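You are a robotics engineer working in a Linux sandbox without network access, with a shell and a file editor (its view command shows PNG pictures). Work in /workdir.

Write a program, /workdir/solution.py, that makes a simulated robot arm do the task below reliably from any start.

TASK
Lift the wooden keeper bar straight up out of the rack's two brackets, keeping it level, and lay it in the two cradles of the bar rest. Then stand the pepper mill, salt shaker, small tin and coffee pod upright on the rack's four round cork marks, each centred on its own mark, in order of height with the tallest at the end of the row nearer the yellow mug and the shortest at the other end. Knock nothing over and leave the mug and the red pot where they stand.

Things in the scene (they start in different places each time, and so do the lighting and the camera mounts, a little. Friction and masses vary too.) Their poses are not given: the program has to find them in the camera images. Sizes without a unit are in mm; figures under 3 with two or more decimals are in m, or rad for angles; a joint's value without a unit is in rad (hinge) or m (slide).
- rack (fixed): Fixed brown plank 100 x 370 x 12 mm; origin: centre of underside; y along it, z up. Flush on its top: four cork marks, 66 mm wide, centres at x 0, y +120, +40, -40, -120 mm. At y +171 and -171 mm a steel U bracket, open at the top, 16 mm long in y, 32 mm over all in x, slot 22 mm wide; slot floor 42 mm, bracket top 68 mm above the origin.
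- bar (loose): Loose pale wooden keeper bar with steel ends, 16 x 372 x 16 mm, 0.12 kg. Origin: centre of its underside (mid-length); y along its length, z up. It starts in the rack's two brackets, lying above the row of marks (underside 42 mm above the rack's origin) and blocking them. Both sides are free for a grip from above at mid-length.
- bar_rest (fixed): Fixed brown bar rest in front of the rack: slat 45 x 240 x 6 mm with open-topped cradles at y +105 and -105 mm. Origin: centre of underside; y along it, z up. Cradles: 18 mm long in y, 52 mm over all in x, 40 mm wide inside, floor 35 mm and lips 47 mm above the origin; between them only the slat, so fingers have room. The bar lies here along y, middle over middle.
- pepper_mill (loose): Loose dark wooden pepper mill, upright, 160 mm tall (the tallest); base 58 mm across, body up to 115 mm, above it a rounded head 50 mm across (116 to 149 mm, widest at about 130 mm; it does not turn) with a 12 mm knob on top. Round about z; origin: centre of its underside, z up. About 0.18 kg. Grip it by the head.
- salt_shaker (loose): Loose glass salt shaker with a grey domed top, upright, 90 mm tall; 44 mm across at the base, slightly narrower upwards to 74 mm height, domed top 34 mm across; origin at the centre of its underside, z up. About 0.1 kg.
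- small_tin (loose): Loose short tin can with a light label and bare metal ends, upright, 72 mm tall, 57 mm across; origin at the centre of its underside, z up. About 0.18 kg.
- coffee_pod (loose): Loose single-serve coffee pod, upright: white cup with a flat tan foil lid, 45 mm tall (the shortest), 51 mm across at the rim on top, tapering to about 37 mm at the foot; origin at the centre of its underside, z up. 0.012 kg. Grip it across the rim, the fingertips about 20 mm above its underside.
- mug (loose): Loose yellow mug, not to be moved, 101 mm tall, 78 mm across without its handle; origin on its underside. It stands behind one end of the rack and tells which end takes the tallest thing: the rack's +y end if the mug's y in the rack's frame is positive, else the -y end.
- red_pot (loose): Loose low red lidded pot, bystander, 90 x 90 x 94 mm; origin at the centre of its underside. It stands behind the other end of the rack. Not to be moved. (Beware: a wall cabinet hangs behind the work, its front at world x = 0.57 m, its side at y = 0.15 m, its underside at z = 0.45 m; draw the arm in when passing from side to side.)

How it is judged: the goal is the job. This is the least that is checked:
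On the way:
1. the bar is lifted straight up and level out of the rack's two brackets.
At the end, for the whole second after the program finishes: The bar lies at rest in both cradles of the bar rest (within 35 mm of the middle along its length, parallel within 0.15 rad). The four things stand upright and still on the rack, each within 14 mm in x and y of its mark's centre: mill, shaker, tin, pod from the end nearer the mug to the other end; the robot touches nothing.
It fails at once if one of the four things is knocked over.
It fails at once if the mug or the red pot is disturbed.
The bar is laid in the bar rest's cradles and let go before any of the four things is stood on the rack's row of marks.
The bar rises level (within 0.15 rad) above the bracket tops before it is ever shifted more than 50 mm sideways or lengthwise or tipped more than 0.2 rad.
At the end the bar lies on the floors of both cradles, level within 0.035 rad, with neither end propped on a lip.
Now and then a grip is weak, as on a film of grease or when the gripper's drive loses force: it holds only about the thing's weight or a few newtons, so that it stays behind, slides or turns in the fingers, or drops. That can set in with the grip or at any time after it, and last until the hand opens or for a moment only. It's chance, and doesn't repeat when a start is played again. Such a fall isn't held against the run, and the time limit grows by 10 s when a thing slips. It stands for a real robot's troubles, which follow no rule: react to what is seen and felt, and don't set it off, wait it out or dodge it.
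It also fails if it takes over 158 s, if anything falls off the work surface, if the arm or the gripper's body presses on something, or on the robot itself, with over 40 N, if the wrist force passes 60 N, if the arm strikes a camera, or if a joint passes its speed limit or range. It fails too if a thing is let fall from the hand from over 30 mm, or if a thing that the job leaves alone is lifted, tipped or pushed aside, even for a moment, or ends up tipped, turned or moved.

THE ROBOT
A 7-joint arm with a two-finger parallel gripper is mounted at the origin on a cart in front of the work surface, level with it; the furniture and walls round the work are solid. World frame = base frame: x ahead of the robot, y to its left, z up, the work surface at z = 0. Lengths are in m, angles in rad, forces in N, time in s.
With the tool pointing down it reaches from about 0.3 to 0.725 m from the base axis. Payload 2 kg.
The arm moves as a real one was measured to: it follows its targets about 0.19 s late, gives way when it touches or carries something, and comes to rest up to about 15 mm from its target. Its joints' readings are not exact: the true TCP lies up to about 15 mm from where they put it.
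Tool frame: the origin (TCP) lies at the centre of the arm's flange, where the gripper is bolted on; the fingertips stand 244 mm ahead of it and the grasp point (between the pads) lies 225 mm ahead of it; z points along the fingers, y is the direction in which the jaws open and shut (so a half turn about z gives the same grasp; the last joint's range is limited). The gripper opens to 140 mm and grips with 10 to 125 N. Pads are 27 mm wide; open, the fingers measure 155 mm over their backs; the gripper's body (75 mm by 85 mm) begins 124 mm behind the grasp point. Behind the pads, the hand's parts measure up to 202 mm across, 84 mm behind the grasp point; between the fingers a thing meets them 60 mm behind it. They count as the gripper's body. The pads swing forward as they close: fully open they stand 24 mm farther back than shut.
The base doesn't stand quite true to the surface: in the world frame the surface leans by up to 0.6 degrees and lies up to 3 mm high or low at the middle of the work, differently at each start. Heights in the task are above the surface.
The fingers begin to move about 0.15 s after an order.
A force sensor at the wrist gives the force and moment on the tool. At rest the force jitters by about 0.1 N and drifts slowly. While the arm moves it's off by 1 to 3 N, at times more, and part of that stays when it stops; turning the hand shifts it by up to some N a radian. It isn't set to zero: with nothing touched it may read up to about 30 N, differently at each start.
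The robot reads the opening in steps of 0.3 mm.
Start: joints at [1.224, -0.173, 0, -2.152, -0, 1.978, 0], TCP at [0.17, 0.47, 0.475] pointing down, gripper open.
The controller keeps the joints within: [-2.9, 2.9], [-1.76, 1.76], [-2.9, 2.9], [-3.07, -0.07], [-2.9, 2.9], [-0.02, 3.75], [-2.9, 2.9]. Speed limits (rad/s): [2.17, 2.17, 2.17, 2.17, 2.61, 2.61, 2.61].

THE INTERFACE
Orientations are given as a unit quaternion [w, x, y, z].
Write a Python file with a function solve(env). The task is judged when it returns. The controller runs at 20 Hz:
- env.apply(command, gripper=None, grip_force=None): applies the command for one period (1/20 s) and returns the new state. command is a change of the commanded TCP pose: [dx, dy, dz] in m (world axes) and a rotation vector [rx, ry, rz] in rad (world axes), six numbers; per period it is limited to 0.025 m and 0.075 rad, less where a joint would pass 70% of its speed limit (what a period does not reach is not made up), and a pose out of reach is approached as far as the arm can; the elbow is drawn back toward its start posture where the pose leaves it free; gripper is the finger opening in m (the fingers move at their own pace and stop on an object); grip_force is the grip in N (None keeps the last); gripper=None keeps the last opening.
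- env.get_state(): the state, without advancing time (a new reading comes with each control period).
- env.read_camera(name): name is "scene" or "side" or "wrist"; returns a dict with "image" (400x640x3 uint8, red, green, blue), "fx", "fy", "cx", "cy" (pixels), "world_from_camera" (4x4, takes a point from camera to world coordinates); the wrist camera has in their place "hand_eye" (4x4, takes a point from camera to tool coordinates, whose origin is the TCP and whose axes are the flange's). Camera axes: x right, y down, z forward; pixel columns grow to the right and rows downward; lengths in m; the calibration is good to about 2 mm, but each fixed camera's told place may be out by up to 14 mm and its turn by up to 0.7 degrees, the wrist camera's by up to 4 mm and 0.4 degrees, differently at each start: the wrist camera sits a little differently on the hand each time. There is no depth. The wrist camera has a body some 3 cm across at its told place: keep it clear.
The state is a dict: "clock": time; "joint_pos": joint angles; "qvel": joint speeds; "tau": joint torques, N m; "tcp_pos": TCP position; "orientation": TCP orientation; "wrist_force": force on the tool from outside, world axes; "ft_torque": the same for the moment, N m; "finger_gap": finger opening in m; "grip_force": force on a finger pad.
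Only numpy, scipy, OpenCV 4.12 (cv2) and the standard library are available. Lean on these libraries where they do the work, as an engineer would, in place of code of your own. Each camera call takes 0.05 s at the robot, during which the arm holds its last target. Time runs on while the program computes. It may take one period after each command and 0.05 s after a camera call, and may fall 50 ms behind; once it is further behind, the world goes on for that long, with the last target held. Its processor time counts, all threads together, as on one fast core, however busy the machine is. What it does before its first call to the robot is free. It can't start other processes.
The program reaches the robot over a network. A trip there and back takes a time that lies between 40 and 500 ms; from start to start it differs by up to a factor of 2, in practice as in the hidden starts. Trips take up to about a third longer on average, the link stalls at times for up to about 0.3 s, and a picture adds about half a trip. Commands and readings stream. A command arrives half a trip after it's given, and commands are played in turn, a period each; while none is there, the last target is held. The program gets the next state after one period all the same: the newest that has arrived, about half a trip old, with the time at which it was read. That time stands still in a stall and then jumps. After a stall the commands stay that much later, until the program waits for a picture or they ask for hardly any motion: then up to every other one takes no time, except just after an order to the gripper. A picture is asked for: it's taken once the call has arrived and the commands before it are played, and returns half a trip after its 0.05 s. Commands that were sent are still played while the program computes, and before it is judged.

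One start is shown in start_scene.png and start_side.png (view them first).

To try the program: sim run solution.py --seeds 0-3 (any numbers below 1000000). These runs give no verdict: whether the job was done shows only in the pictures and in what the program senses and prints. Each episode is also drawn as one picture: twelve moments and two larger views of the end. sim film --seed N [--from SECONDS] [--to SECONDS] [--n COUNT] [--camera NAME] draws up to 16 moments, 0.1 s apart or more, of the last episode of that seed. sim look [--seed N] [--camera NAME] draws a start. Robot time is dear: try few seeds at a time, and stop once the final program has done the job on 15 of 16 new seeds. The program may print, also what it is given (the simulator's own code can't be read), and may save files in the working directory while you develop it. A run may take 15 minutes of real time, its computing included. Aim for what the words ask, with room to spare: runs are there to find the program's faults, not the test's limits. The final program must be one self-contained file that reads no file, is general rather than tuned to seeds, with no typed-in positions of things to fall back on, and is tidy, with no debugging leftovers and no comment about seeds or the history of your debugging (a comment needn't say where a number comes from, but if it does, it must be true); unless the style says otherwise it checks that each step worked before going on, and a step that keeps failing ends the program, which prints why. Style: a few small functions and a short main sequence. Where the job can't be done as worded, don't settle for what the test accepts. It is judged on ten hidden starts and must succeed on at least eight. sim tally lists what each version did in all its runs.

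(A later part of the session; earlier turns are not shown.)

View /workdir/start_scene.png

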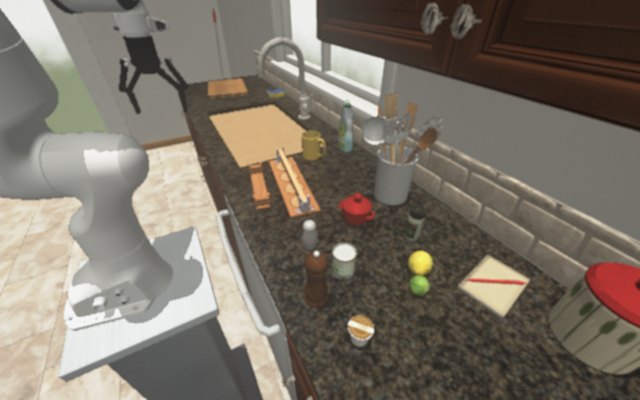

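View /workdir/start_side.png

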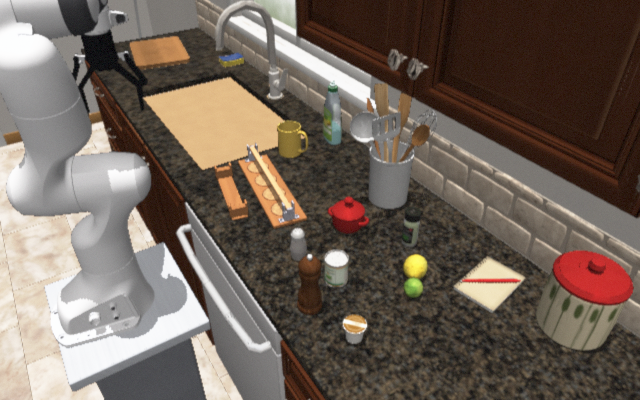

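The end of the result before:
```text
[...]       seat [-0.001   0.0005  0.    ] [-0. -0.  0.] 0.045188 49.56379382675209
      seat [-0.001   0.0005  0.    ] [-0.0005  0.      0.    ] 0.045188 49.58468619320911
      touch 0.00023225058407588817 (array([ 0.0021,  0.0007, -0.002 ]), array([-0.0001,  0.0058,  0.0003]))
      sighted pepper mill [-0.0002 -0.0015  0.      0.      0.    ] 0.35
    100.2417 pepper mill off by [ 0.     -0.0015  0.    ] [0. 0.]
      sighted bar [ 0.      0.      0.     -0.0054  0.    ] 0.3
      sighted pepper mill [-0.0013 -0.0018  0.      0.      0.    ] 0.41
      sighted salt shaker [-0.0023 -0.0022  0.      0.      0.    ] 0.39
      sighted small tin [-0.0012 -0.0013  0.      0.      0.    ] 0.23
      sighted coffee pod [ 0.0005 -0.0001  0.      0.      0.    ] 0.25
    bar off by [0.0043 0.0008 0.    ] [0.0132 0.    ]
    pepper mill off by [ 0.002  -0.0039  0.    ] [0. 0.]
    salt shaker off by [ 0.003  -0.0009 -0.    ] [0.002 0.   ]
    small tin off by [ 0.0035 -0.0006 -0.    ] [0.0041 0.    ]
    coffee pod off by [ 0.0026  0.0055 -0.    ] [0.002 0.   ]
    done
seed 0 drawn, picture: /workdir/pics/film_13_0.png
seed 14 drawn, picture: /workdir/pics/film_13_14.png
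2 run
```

```bash
cd /workdir; cat > t.py <<'E'
import pickle,numpy as np,sys
np.set_printoptions(precision=1,suppress=True,linewidth=200)
l,p,f=pickle.load(open(f'd/r_{sys.argv[1]}.pkl','rb'))
t=np.array([s['clock'] for s,_,_ in l]);F=np.array([s['wrist_force'] for s,_,_ in l]);F-=np.median(F,0);F=np.linalg.norm(F,axis=1)
q=np.array([np.abs(s['qvel']/[2.17,2.17,2.17,2.17,2.61,2.61,2.61]).max() for s,_,_ in l])
print('F',[(round(t[i],1),round(F[i])) for i in range(1,len(t)-1) if F[i]>10 and F[i]>=F[i-1] and F[i]>F[i+1]]);print('q',[(round(t[i],2),round(q[i],2)) for i in np.where(q>.42)[0]])
print('stalls',[(round(t[i],1),round(d,2)) for i,d in enumerate(np.diff(t)) if d>.2 and i+1 not in [j for j,_ in p]])
P=[j for j,_ in p]
for a,b in zip(sys.argv[2::2],sys.argv[3::2]):
  print()
  for i,(s,c,k) in enumerate(l):
    if float(a)<s['clock']<float(b): print('PIC' if i in P else '',round(s['clock'],2),s['tcp_pos']*1e3,round(s['finger_gap'],4),round(s['grip_force'],1),s['wrist_force'],c*1e3,k)
E
cp t.py lg.py; python3 lg.py 07281 29.3 32.3;python3 lg.py 09024
```

```text
F [(np.float64(8.5), 13), (np.float64(55.8), 43), (np.float64(75.5), 39), (np.float64(75.6), 35), (np.float64(81.3), 16)]
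q [(np.float64(75.48), np.float64(0.42)), (np.float64(122.15), np.float64(0.43)), (np.float64(122.2), np.float64(0.44)), (np.float64(122.25), np.float64(0.45)), (np.float64(122.3), np.float64(0.46)), (np.float64(122.35), np.float64(0.47)), (np.float64(122.39), np.float64(0.47)), (np.float64(122.45), np.float64(0.47)), (np.float64(122.5), np.float64(0.47)), (np.float64(122.54), np.float64(0.47)), (np.float64(122.59), np.float64(0.47)), (np.float64(122.65), np.float64(0.46)), (np.float64(122.69), np.float64(0.45)), (np.float64(122.75), np.float64(0.44)), (np.float64(122.8), np.float64(0.43))]
stalls [(np.float64(22.2), np.float64(0.25)), (np.float64(24.1), np.float64(0.27)), (np.float64(26.9), np.float64(0.22)), (np.float64(28.4), np.float64(0.29)), (np.float64(30.2), np.float64(0.2)), (np.float64(34.4), np.float64(0.21)), (np.float64(65.6), np.float64(0.22)), (np.float64(78.9), np.float64(0.29)), (np.float64(86.1), np.float64(0.28)), (np.float64(92.1), np.float64(0.22)), (np.float64(92.4), np.float64(0.26))]

 29.31 [ 451.4 -234.7  295.8] 0.085 0.0 [  7.7  12.4 -22.7] [0. 0. 0. 0. 0. 0.] {}
 29.34 [ 451.4 -234.6  292.6] 0.085 0.0 [  9.   13.7 -22.8] [0. 0. 0. 0. 0. 0.] {}
 29.41 [ 451.3 -234.3  286.6] 0.085 0.0 [  8.4  12.  -22.7] [0. 0. 0. 0. 0. 0.] {}
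 29.46 [ 451.4 -234.2  282.6] 0.085 0.0 [  8.6  13.4 -23.7] [0. 0. 0. 0. 0. 0.] {}
 29.51 [ 451.5 -234.1  279.3] 0.085 0.0 [  8.4  13.9 -24.3] [0. 0. 0. 0. 0. 0.] {}
 29.56 [ 451.7 -234.1  276.8] 0.085 0.0 [  8.8  13.4 -24.6] [0. 0. 0. 0. 0. 0.] {}
 29.61 [ 451.8 -234.1  275. ] 0.085 0.0 [  8.6  13.8 -24.8] [0. 0. 0. 0. 0. 0.] {}
 29.66 [ 451.8 -234.1  274. ] 0.085 0.0 [  9.3  12.9 -24.5] [0. 0. 0. 0. 0. 0.] {}
 29.7 [ 451.9 -234.1  273.6] 0.085 0.0 [  9.5  12.9 -24.5] [0. 0. 0. 0. 0. 0.] {}
 29.76 [ 451.8 -234.1  273.5] 0.085 0.0 [  9.3  13.4 -23.2] [ 1.5 -0.9 -2.8 -2.1 -0.4  0. ] {}
 29.8 [ 451.9 -234.1  273.5] 0.085 0.0 [  9.   13.1 -23.6] [0. 0. 0. 0. 0. 0.] {}
 29.86 [ 451.8 -234.2  273.5] 0.085 0.0 [  9.4  13.3 -23.7] [0. 0. 0. 0. 0. 0.] {}
 29.91 [ 451.8 -234.2  273.5] 0.085 0.0 [  9.3  13.2 -23.9] [0. 0. 0. 0. 0. 0.] {}
 29.96 [ 451.8 -234.3  273.4] 0.085 0.0 [  9.3  13.3 -23.7] [0. 0. 0. 0. 0. 0.] {}
 30.01 [ 451.8 -234.3  273.4] 0.085 0.0 [  9.3  13.1 -23.7] [0. 0. 0. 0. 0. 0.] {}
 30.06 [ 451.8 -234.3  273.4] 0.085 0.0 [  9.2  13.1 -23.4] [0. 0. 0. 0. 0. 0.] {}
 30.11 [ 451.8 -234.3  273.4] 0.085 0.0 [  8.9  12.8 -23.7] [0. 0. 0. 0. 0. 0.] {}
 30.14 [ 451.9 -234.3  273.4] 0.085 0.0 [  9.  13. -23.] [ 1.5 -0.7 -2.6 -4.3  1.5  0.8] {}
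 30.15 [ 451.9 -234.3  273.4] 0.085 0.0 [  8.8  12.9 -23.1] [0. 0. 0. 0. 0. 0.] {}
 30.15 [ 451.9 -234.3  273.4] 0.085 0.0 [  8.8  12.9 -23.1] [0. 0. 0. 0. 0. 0.] {}
 30.15 [ 451.9 -234.3  273.4] 0.085 0.0 [  8.8  12.9 -23.1] [0. 0. 0. 0. 0. 0.] {}
 30.35 [ 452.1 -234.6  272.8] 0.085 0.0 [  9.4  13.2 -23.9] [0. 0. 0. 0. 0. 0.] {}
 30.4 [ 452.2 -234.6  272.7] 0.085 0.0 [  9.4  13.1 -23.5] [0. 0. 0. 0. 0. 0.] {}
 30.46 [ 452.2 -234.6  272.6] 0.085 0.0 [  9.4  12.9 -23.5] [0. 0. 0. 0. 0. 0.] {}
 30.49 [ 452.2 -234.6  272.5] 0.085 0.0 [  9.3  13.3 -23.3] [0. 0. 0. 0. 0. 0.] {}
 30.54 [ 452.2 -234.6  272.4] 0.085 0.0 [  9.3  12.9 -23. ] [0. 0. 0. 0. 0. 0.] {}
 30.61 [ 452.4 -234.7  271.8] 0.085 0.0 [  9.3  12.8 -23.4] [0. 0. 0. 0. 0. 0.] {}
 30.66 [ 452.5 -234.7  271.2] 0.085 0.0 [  9.3  12.7 -23.3] [0. 0. 0. 0. 0. 0.] {}
 30.71 [ 452.5 -234.7  270.6] 0.085 0.0 [  8.9  13.1 -23.4] [0. 0. 0. 0. 0. 0.] {}
 30.76 [ 452.5 -234.7  270.1] 0.085 0.0 [  8.9  13.3 -23.2] [0. 0. 0. 0. 0. 0.] {}
 30.81 [ 452.6 -234.7  269.7] 0.085 0.0 [  8.9  13.1 -23.1] [0. 0. 0. 0. 0. 0.] {}
 30.84 [ 452.6 -234.7  269.5] 0.085 0.0 [  9.3  13.1 -23.2] [0. 0. 0. 0. 0. 0.] {'gripper': 0.0, 'grip_force': 15}
 30.91 [ 452.6 -234.7  269.3] 0.085 0.0 [  9.   12.9 -23. ] [0. 0. 0. 0. 0. 0.] {}
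 30.95 [ 452.6 -234.7  269.3] 0.085 0.0 [  8.9  12.9 -22.8] [0. 0. 0. 0. 0. 0.] {}
 31.0 [ 452.6 -234.7  269.3] 0.085 0.0 [  9.   12.8 -23. ] [0. 0. 0. 0. 0. 0.] {}
 31.06 [ 452.6 -234.7  269.3] 0.085 0.0 [  9.   12.8 -23. ] [0. 0. 0. 0. 0. 0.] {}
 31.11 [ 452.6 -234.8  269.3] 0.085 0.0 [  9.1  12.8 -23.1] [0. 0. 0. 0. 0. 0.] {}
 31.16 [ 452.6 -234.8  269.3] 0.085 0.0 [  9.1  13.1 -23.2] [0. 0. 0. 0. 0. 0.] {}
 31.2 [ 452.6 -234.8  269.3] 0.085 0.0 [  9.2  13.  -23.1] [0. 0. 0. 0. 0. 0.] {}
 31.24 [ 452.6 -234.8  269.3] 0.085 0.0 [  9.3  13.1 -23.3] [0. 0. 0. 0. 0. 0.] {}
 31.3 [ 452.6 -234.8  269.2] 0.0771 0.0 [  9.2  13.  -23.2] [0. 0. 0. 0. 0. 0.] {'gripper': 0.08099999999999999, 'grip_force': None}
 31.35 [ 452.6 -234.8  269.2] 0.0648 0.0 [  9.3  12.9 -23.4] [0. 0. 0. 0. 0. 0.] {}
 31.41 [ 452.6 -234.8  269.2] 0.0502 0.9 [  9.2  13.3 -22.2] [0. 0. 0. 0. 0. 0.] {}
 31.46 [ 452.7 -234.9  269.5] 0.049 14.9 [  9.3  12.7 -23. ] [0. 0. 0. 0. 0. 0.] {}
 31.49 [ 452.7 -234.9  269.5] 0.049 14.9 [  9.   12.8 -22.9] [0. 0. 0. 0. 0. 0.] {}
 31.56 [ 452.7 -235.   269.4] 0.049 14.9 [  9.   12.8 -22.8] [0. 0. 0. 0. 0. 0.] {}
 31.6 [ 452.7 -235.   269.4] 0.049 14.9 [  9.1  12.6 -22.7] [0. 0. 0. 0. 0. 0.] {}
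 31.66 [ 452.7 -235.   269.4] 0.049 14.9 [  9.   12.8 -22.7] [0. 0. 0. 0. 0. 0.] {}
 31.69 [ 452.7 -235.1  269.4] 0.049 14.9 [  9.   12.9 -22.6] [0. 0. 0. 0. 0. 0.] {}
 31.76 [ 452.6 -235.1  269.4] 0.0588 0.0 [  9.  13. -23.] [ 0.1  0.   1.5 -0.6  0.7  0.2] {}
 31.81 [ 452.7 -235.   269.4] 0.0711 0.0 [  9.   13.  -22.7] [ 0.1  0.   4.  -0.7  0.7  0.2] {}
 31.82 [ 452.7 -235.   269.4] 0.0733 0.0 [  9.2  12.9 -22.8] [ 0.1  0.   5.9 -0.7  0.7  0.2] {}
 31.82 [ 452.7 -235.   269.4] 0.0733 0.0 [  9.2  12.9 -22.8] [ 0.1  0.   7.2 -0.7  0.7  0.2] {}
 31.82 [ 452.7 -235.   269.4] 0.0733 0.0 [  9.2  12.9 -22.8] [0.  0.  7.8 0.  0.  0. ] {}
 32.01 [ 452.7 -234.9  269.3] 0.0809 0.0 [  9.   12.9 -23.1] [0.  0.  7.8 0.  0.  0. ] {}
 32.05 [ 452.8 -234.9  269.3] 0.0809 0.0 [  9.1  12.8 -23.2] [ 0.1 -0.   7.2 -0.7  0.7  0.2] {}
 32.11 [ 452.7 -234.9  269.3] 0.0809 0.0 [  9.2  12.9 -23.3] [ 0.  -0.   5.9 -0.8  0.7  0.2] {}
 32.16 [ 452.8 -234.9  269.3] 0.0809 0.0 [  9.1  13.  -22.9] [ 0.  -0.   4.  -0.8  0.8  0.2] {}
 32.21 [ 452.9 -234.9  269.4] 0.0809 0.0 [  9.   12.9 -23.5] [ 0.  -0.   1.5 -0.8  0.8  0.2] {}
 32.26 [ 453.3 -235.2  270.1] 0.0809 0.0 [  9.1  13.2 -24.6] [0. 0. 0. 0. 0. 0.] {}
F [(np.float64(9.2), 57), (np.float64(46.2), 25), (np.float64(51.3), 26), (np.float64(65.7), 24), (np.float64(85.4), 11), (np.float64(98.4), 11)]
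q [(np.float64(65.66), np.float64(0.48)), (np.float64(101.72), np.float64(0.43)), (np.float64(101.77), np.float64(0.44)), (np.float64(101.82), np.float64(0.45)), (np.float64(101.87), np.float64(0.46)), (np.float64(101.92), np.float64(0.47)), (np.float64(101.97), np.float64(0.47)), (np.float64(102.02), np.float64(0.48)), (np.float64(102.07), np.float64(0.48)), (np.float64(102.12), np.float64(0.48)), (np.float64(102.17), np.float64(0.48)), (np.float64(102.22), np.float64(0.47)), (np.float64(102.27), np.float64(0.46)), (np.float64(102.3), np.float64(0.46)), (np.float64(102.37), np.float64(0.44)), (np.float64(102.42), np.float64(0.43))]
stalls [(np.float64(16.1), np.float64(0.23)), (np.float64(20.3), np.float64(0.23)), (np.float64(28.8), np.float64(0.23)), (np.float64(80.0), np.float64(0.31)), (np.float64(84.5), np.float64(0.24)), (np.float64(103.2), np.float64(0.23))]
```

```bash
cd /workdir; python3 lg.py 07281 8.3 8.7 55.5 56.0 75.3 75.8 81.1 81.5| tail -n +4;python3 lg.py 09024 9.0 9.5 46.0 46.4 51.1 51.4 65.5 65.8 85.2 85.5| tail -n +4; sim film --seed 0 --from 75.1 --to 75.8 --n 8 --camera scene
```

```text

 8.32 [ 447.3 -273.   519. ] 0.0499 0.0 [  9.1   8.8 -22.2] [ 1.8 13.4 -1.9 -1.  -0.9 29.3] {}
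 8.38 [ 450.2 -267.5  518.5] 0.0499 0.0 [  8.7   9.1 -23.1] [ 1.9 14.7 -2.2 -0.8 -1.  32.1] {}
 8.43 [ 453.6 -260.   517.4] 0.0499 0.0 [  9.1  10.  -22.3] [ 1.9 15.8 -2.4 -0.7 -1.1 34.5] {}
 8.48 [ 457.8 -248.9  515.3] 0.0499 0.0 [  8.9  10.2 -22. ] [ 1.8 16.8 -2.5 -0.6 -1.3 36.7] {}
 8.53 [ 458.4 -243.   512.4] 0.0499 0.0 [  0.7   3.8 -26.7] [ 1.6 17.6 -2.6 -0.5 -1.6 38.6] {}
 8.58 [ 456.8 -237.   507.3] 0.0499 0.0 [  4.4   7.1 -27. ] [ 1.8 18.4 -2.6 -0.6 -1.6 40.3] {}
 8.62 [ 457.4 -230.5  505. ] 0.0499 0.0 [  7.6   5.3 -25.8] [ 2.2 19.1 -2.3 -0.8 -1.6 41.7] {}
 8.68 [ 462.4 -209.4  502.1] 0.0499 0.0 [  9.    8.  -25.4] [ 2.3 19.6 -2.4 -0.8 -1.6 42.8] {}

 55.52 [533.9 176.8 449. ] 0.091 0.0 [  8.   13.7 -23.1] [ -5.1 -19.7   0.    1.6  -1.6  -0.6] {}
 55.58 [526.4 163.9 449.5] 0.091 0.0 [  1.4  29.9 -24.4] [ -5.2 -20.   -0.    1.6  -1.6  -0.6] {}
 55.63 [518.3 157.2 449.9] 0.091 0.0 [ -1.3  34.3 -24.1] [ -4.9 -20.3  -0.1   1.3  -1.6  -0.6] {}
 55.68 [510.5 150.5 450.4] 0.091 0.0 [ -0.2  41.6 -23.3] [ -4.4 -20.5  -0.1   1.1  -1.6  -0.6] {}
 55.73 [504.2 145.  450.7] 0.091 0.0 [ -1.5  47.2 -24.6] [ -4.3 -20.7  -0.1   0.8  -1.6  -0.6] {}
 55.78 [495.6 136.1 450.8] 0.091 0.0 [ -7.7  53.8 -25.7] [ -4.4 -20.8  -0.2   0.5  -1.6  -0.6] {}
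 55.83 [489.1 124.7 450.3] 0.091 0.0 [  1.7  30.1 -23.6] [ -4.4 -20.9  -0.2   0.3  -1.6  -0.6] {}
 55.87 [487.5 108.2 450.3] 0.091 0.0 [  3.3  25.3 -23.7] [ -4.3 -20.9  -0.1   0.2  -1.6  -0.6] {}
 55.93 [487.3  60.3 450.6] 0.091 0.0 [  7.9  15.6 -24.2] [ -4.3 -20.7  -0.1   0.1  -1.6  -0.6] {}
 55.98 [486.1  19.7 450.8] 0.091 0.0 [  6.   13.1 -22.8] [ -4.3 -20.2  -0.2  -0.5  -1.6  -0.6] {}

 75.33 [520.7 201.7 453. ] 0.0781 0.0 [  7.   16.2 -23.9] [ -4.2 -19.5  -0.4   0.3   0.8  -1.3] {}
 75.38 [519.9 187.1 452.3] 0.0781 0.0 [  9.6  16.4 -23.2] [ -4.2 -19.4  -0.3   0.5   0.4  -1.3] {}
 75.42 [519.1 176.2 452. ] 0.0781 0.0 [  9.1  15.4 -22.6] [ -4.3 -19.1  -0.3   0.6   0.1  -1.2] {}
 75.48 [515.6 156.  451.8] 0.0781 0.0 [ 18.6  51.  -26.1] [ -4.2 -18.5  -0.3   0.6  -0.2  -1.2] {}
 75.53 [509.8 151.1 452. ] 0.0781 0.0 [  2.1  38.5 -24.2] [ -4.1 -17.8  -0.2   0.7  -0.6  -1.2] {}
 75.58 [503.5 145.7 452.2] 0.0781 0.0 [  0.3  43.3 -23.2] [ -3.9 -16.9  -0.3   0.6  -0.8  -1.1] {}
 75.63 [497.  139.5 452.4] 0.0781 0.0 [ -2.   47.6 -22.5] [ -3.3 -15.8  -0.3   0.5  -1.   -1. ] {}
 75.68 [490.5 132.  452.2] 0.0781 0.0 [ -5.1  36.  -24.1] [ -2.6 -14.5  -0.3   0.4  -1.2  -0.9] {}
 75.73 [486.1 115.6 451.7] 0.0781 0.0 [  2.8  24.  -24.2] [ -2.4 -12.9  -0.3   0.4  -1.5  -0.8] {}
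 75.78 [485.1  85.4 451.7] 0.0781 0.0 [  6.6  19.5 -22.5] [ -2.  -11.1  -0.2   0.4  -1.6  -0.7] {}

 81.12 [ 450.9 -105.1  291.3] 0.0781 0.0 [  7.2  14.1 -23.2] [0. 0. 0. 0. 0. 0.] {}
 81.17 [ 451.  -105.1  291.3] 0.072 0.0 [  7.4  14.  -23.6] [0. 0. 0. 0. 0. 0.] {'gripper': 0.074, 'grip_force': None}
 81.21 [ 451.  -105.1  291.3] 0.0619 0.0 [  7.3  14.1 -23.5] [0. 0. 0. 0. 0. 0.] {}
 81.27 [ 451.  -105.1  291.3] 0.0474 0.0 [  7.3  14.  -23.4] [0. 0. 0. 0. 0. 0.] {}
 81.32 [ 451.1 -105.1  291.4] 0.0354 25.1 [ 3.5 16.1 -8.7] [0. 0. 0. 0. 0. 0.] {}
 81.36 [ 451.3 -105.   292. ] 0.0341 38.8 [  7.4  14.4 -23.1] [0. 0. 0. 0. 0. 0.] {}
 81.42 [ 451.3 -105.   291.8] 0.0341 39.2 [  7.2  14.4 -21.4] [0. 0. 0. 0. 0. 0.] {}
 81.47 [ 451.2 -105.1  291.8] 0.0341 39.2 [  6.4  14.6 -21.5] [0. 0. 0. 0. 0. 0.] {}

 9.04 [ 449.4 -269.5  518.3] 0.0499 0.0 [ 8.   6.7 -4.4] [ 1.8 14.3 -2.3 -1.6 -1.1 37.9] {}
 9.09 [ 452.8 -262.3  517.1] 0.0499 0.0 [ 8.8  7.2 -5. ] [ 1.9 15.5 -2.5 -1.6 -1.3 40.9] {}
 9.14 [ 456.4 -253.3  515.3] 0.0499 0.0 [ 9.1  5.7 -5.6] [ 1.8 16.5 -2.7 -1.6 -1.5 43.5] {}
 9.18 [ 459.2 -244.8  513.4] 0.0499 0.0 [-22.7 -38.8 -14.3] [ 1.7 17.3 -2.8 -1.5 -1.6 45.9] {}
 9.24 [ 457.3 -239.9  507.6] 0.0499 0.0 [-1.7 -5.8 -8. ] [ 1.6 18.1 -2.8 -1.4 -1.6 47.9] {}
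 9.29 [ 455.6 -234.6  502.9] 0.0499 0.0 [ 4.   3.3 -5.6] [ 2.1 18.8 -2.6 -1.6 -1.6 49.6] {}
 9.32 [ 456.5 -227.6  500.7] 0.0499 0.0 [ 6.   2.7 -6. ] [ 2.3 19.3 -2.6 -1.6 -1.6 51.1] {}
 9.38 [ 461.2 -208.4  498.5] 0.0499 0.0 [ 6.4  3.2 -7. ] [ 2.3 19.8 -2.6 -1.6 -1.6 52.2] {}
 9.4 [ 463.  -201.6  498.1] 0.0499 0.0 [ 6.9  3.7 -6.1] [ 2.1 20.  -2.7 -1.4 -1.6 52.9] {}
 9.4 [ 463.  -201.6  498.1] 0.0499 0.0 [ 6.9  3.7 -6.1] [ 2.1 20.2 -2.7 -1.3 -1.6 53.4] {}

 46.01 [523.8 184.3 443.4] 0.091 0.0 [ 8.7  7.  -2.1] [ -3.  -20.4  -0.1   1.6  -1.6   1. ] {}
 46.05 [522.1 167.9 443.9] 0.091 0.0 [ 8.6  7.5 -2.2] [ -3.  -20.2  -0.2   1.6  -1.6   1. ] {}
 46.11 [516.8 149.7 444.2] 0.091 0.0 [-1.4 21.3 -2.9] [ -2.9 -19.9  -0.2   1.6  -1.6   1. ] {}
 46.16 [509.8 140.2 444.4] 0.091 0.0 [-2.9 27.6 -2. ] [ -2.6 -19.5  -0.3   1.4  -1.6   1. ] {}
 46.21 [503.2 131.1 444.5] 0.091 0.0 [-3.8 28.7 -3.9] [ -2.  -19.   -0.3   1.1  -1.6   0.9] {}
 46.26 [497.2 119.1 443.9] 0.091 0.0 [ 4.8 14.4 -4.5] [ -1.8 -18.4  -0.3   0.8  -1.6   0.9] {}
 46.31 [495.3  97.4 443.8] 0.091 0.0 [ 7.4 12.4 -4.8] [ -1.7 -17.7  -0.2   0.5  -1.6   0.9] {}
 46.36 [495.2  68.9 444. ] 0.091 0.0 [10.1  8.1 -5.6] [ -1.6 -16.8  -0.2   0.2  -1.6   0.8] {}

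 51.11 [ 469.3 -209.1  266.9] 0.091 0.0 [ 9.2  6.9 -4.5] [0. 0. 0. 0. 0. 0.] {}
 51.16 [ 469.3 -209.1  266.9] 0.0901 0.0 [ 9.   6.9 -4.4] [0. 0. 0. 0. 0. 0.] {}
 51.21 [ 469.3 -209.1  266.8] 0.079 0.0 [ 8.6  7.  -4.5] [0. 0. 0. 0. 0. 0.] {}
 51.25 [ 469.3 -209.1  266.8] 0.0686 0.0 [ 9.   7.  -4.3] [0. 0. 0. 0. 0. 0.] {}
 51.3 [ 469.3 -209.1  266.8] 0.0566 23.0 [ 5.5  8.8 21.2] [0. 0. 0. 0. 0. 0.] {}
 51.34 [ 469.6 -209.2  267.4] 0.0562 40.1 [10.   6.9 -4.5] [0. 0. 0. 0. 0. 0.] {}

 65.51 [512.1 187.8 440.7] 0.0781 0.0 [ 9.5  7.1 -6.8] [ -3.7 -17.8  -0.    0.7  -0.6  -0.7] {}
 65.57 [510.4 170.6 440.2] 0.0781 0.0 [ 9.5  7.7 -5.4] [ -3.9 -18.4   0.    0.8  -0.9  -0.7] {}
 65.6 [509.2 160.1 440.1] 0.0781 0.0 [ 8.   8.4 -5.5] [ -4.1 -18.9   0.1   0.8  -1.3  -0.7] {}
 65.66 [506.5 140.7 440.1] 0.0781 0.0 [  1.7  28.6 -11.5] [ -4.2 -19.4   0.1   0.8  -1.5  -0.8] {}
 65.71 [501.3 127.6 438.7] 0.0781 0.0 [ 9.4 10.6 -6.1] [ -4.3 -19.8   0.1   0.7  -1.6  -0.8] {}
 65.76 [497.2 111.5 438.4] 0.0781 0.0 [ 9.5  9.2 -4.2] [ -4.1 -20.1   0.2   0.6  -1.6  -0.8] {}

 85.21 [501.2 165.9 441.6] 0.092 0.0 [10.2  7.8 -4.4] [ -4.3 -18.2   0.2   0.7   1.4  -1.6] {}
 85.26 [501.  159.6 442.8] 0.092 0.0 [11.1  8.8 -3.5] [ -4.3 -18.   -0.    0.7   1.3  -1.6] {}
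 85.31 [500.6 150.8 443.3] 0.092 0.0 [ 9.   8.  -2.6] [ -4.3 -17.5  -0.1   0.7   1.1  -1.6] {}
 85.36 [499.9 139.3 443.2] 0.092 0.0 [ 8.   7.8 -4. ] [ -4.2 -16.7  -0.2   0.8   0.9  -1.5] {}
 85.41 [497.  129.3 442.6] 0.092 0.0 [ 4.9 16.5 -7.3] [ -4.  -15.5  -0.2   0.8   0.6  -1.4] {}
 85.46 [492.9 119.5 441.7] 0.092 0.0 [ 8.6 12.  -5.1] [ -3.7 -14.1  -0.1   0.8   0.2  -1.3] {}
picture: /workdir/pics/part_1_0.png
```

View /workdir/pics/part_1_0.png

```bash
cd /workdir; sim film --seed 14 --from 8.8 --to 9.5 --n 8 --camera side;  sim film --seed 0 --from 75.1 --to 75.8 --n 4 --camera side
```

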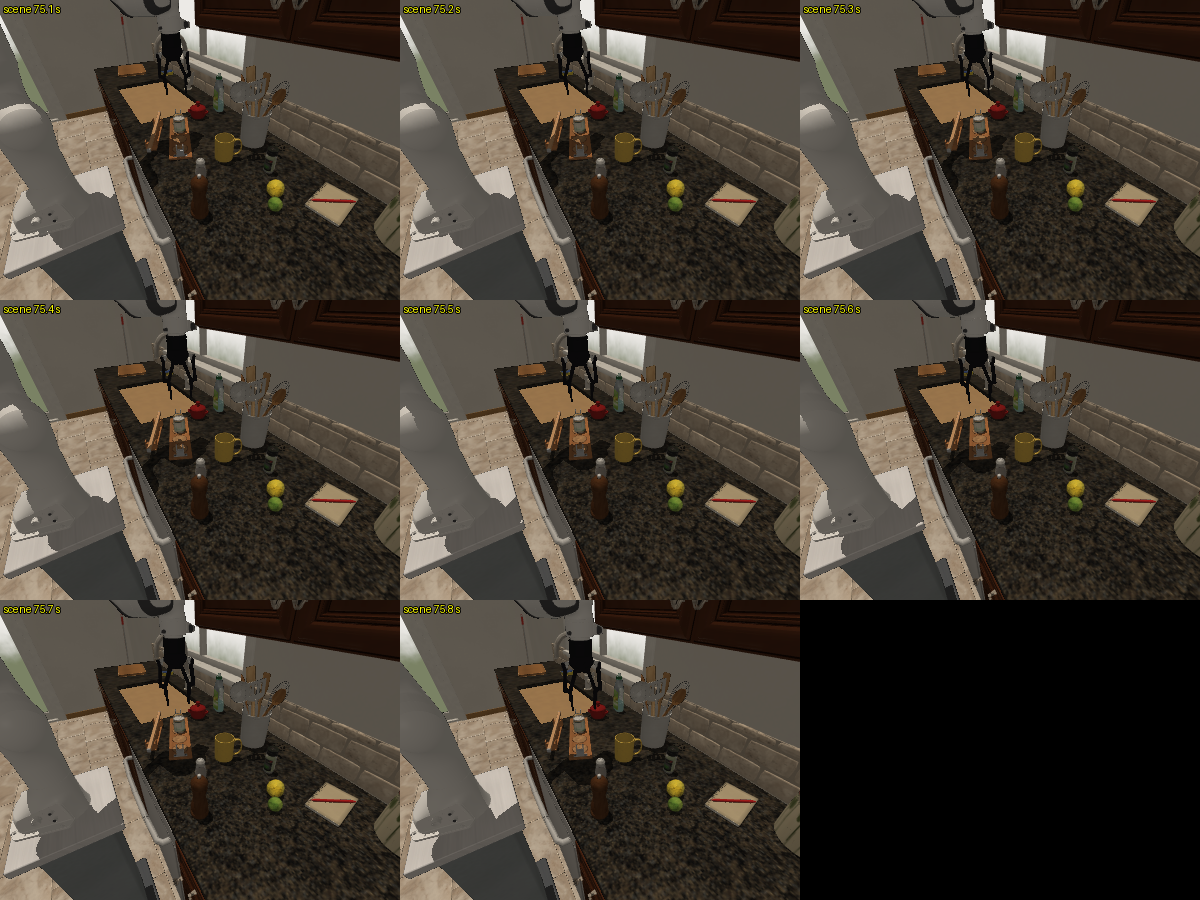

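```text
picture: /workdir/pics/part_2_14.png
picture: /workdir/pics/part_3_0.png
```

View /workdir/pics/part_2_14.png

View /workdir/pics/part_3_0.png

```bash
cd /workdir; python3 -c "
import pickle,numpy as np
from scipy.spatial.transform import Rotation as R
np.set_printoptions(precision=3,suppress=True)
for k,ts in (('07281',(8.53,55.58,55.68,55.78,55.87,75.48,75.63,75.73)),('09024',(9.18,9.29,46.11,46.21,46.26,65.66,85.41,98.4))):
  l,p,f=pickle.load(open(f'd/r_{k}.pkl','rb'))
  for t in ts:
    s=min(l,key=lambda e:abs(e[0]['clock']-t))[0];M=R.from_quat(s['orientation'],scalar_first=True).as_matrix()
    j=[e[0] for e in l if e[0]['clock']<t-.35][-1]
    print(t,s['tcp_pos'],round(np.arctan2(M[1,0],M[0,0]),2),s['wrist_force']-j['wrist_force'],s['ft_torque']-j['ft_torque'])
"
```

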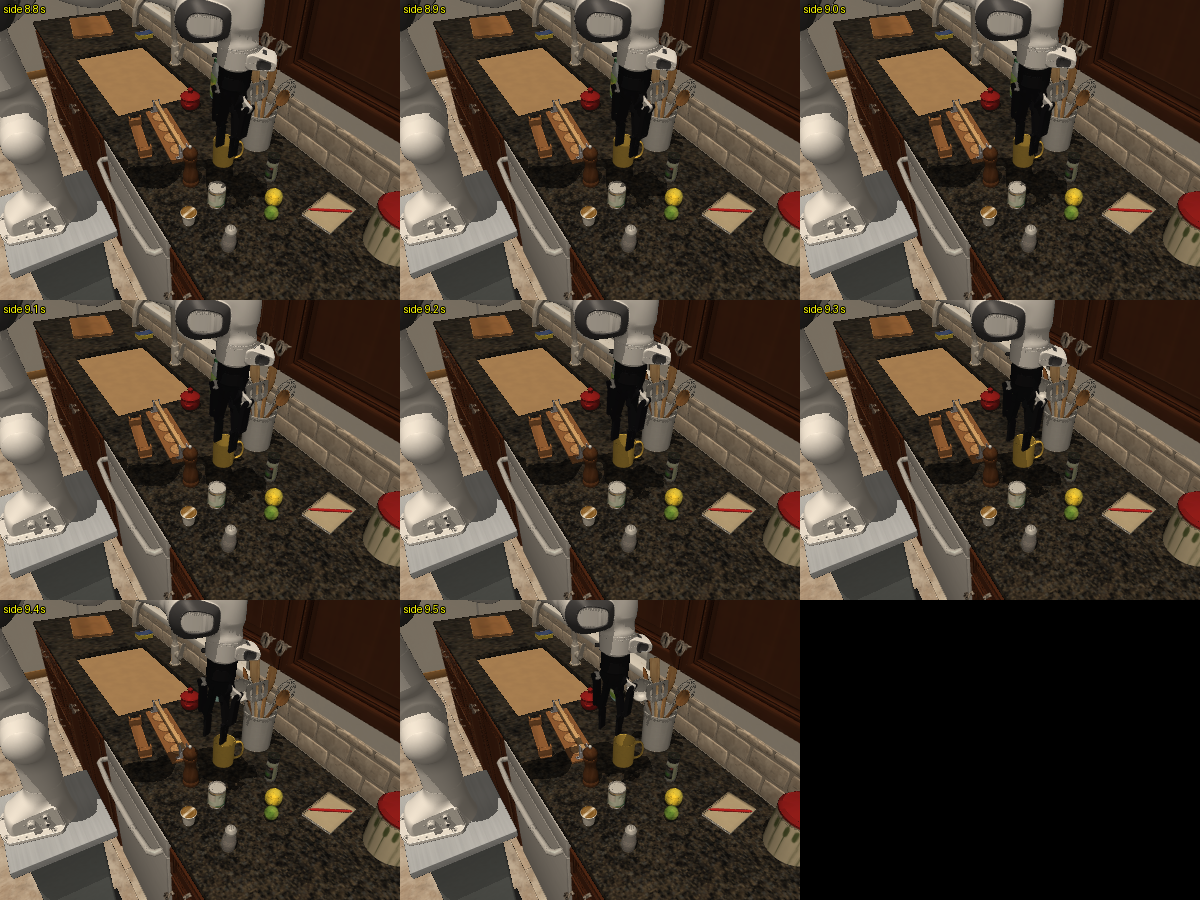

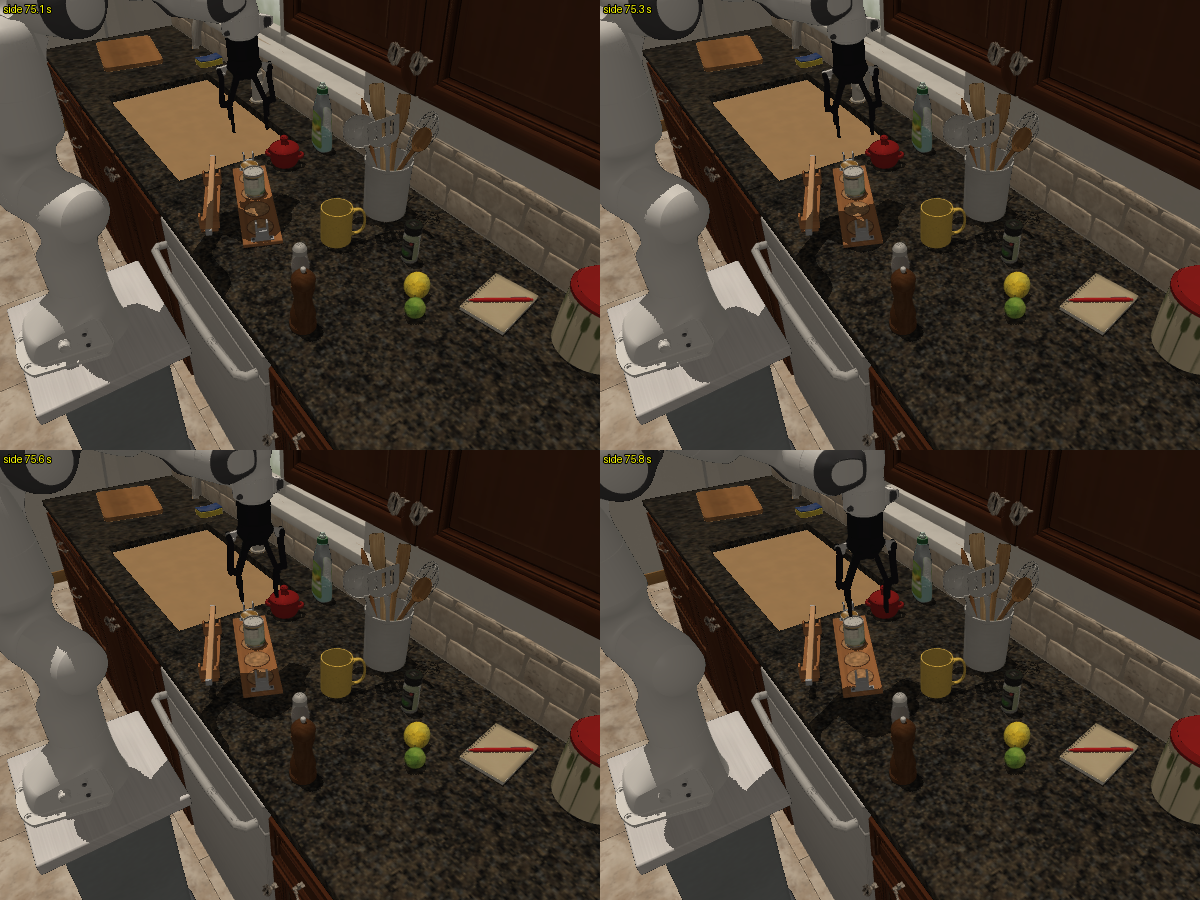

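```text
8.53 [ 0.458 -0.243  0.512] 0.18 [-9.208 -7.787 -2.866] [-0.586  0.877 -0.847]
55.58 [0.526 0.164 0.45 ] 1.19 [-7.941 14.696  0.395] [0.977 0.332 0.704]
55.68 [0.51  0.151 0.45 ] 1.22 [-8.087 27.926  0.317] [1.944 0.479 1.839]
55.78 [0.496 0.136 0.451] 1.27 [-15.409  39.325  -3.545] [2.989 1.211 3.049]
55.87 [0.488 0.108 0.45 ] 1.26 [-4.287 10.935 -1.419] [ 1.005  0.312 -0.036]
75.48 [0.516 0.156 0.452] 1.18 [11.575 34.226 -3.597] [ 3.165 -0.759  2.925]
75.63 [0.497 0.139 0.452] 1.25 [-9.665 29.826  1.622] [2.601 0.743 2.668]
75.73 [0.486 0.116 0.452] 1.26 [-4.212  7.791 -0.319] [1.063 0.22  0.002]
9.18 [ 0.459 -0.245  0.513] 0.21 [-31.312 -45.802 -10.536] [-2.498  2.811 -7.552]
9.29 [ 0.456 -0.235  0.503] 0.23 [-4.402 -2.922 -1.648] [-0.449  0.532  0.067]
46.11 [0.517 0.15  0.444] 1.45 [-12.834  13.42    0.36 ] [0.561 0.735 0.921]
46.21 [0.503 0.131 0.445] 1.48 [-15.676  19.591  -0.132] [1.593 1.093 1.601]
46.26 [0.497 0.119 0.444] 1.49 [-5.893  5.083 -1.488] [0.865 0.653 0.078]
65.66 [0.506 0.141 0.44 ] 1.41 [-8.396 20.604 -7.204] [0.778 0.163 1.051]
85.41 [0.497 0.129 0.443] 1.43 [-3.442  7.876 -4.909] [0.513 0.478 1.031]
98.4 [0.488 0.089 0.371] 1.42 [-1.752 -0.537 12.61 ] [-0.406  0.667 -0.003]
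```

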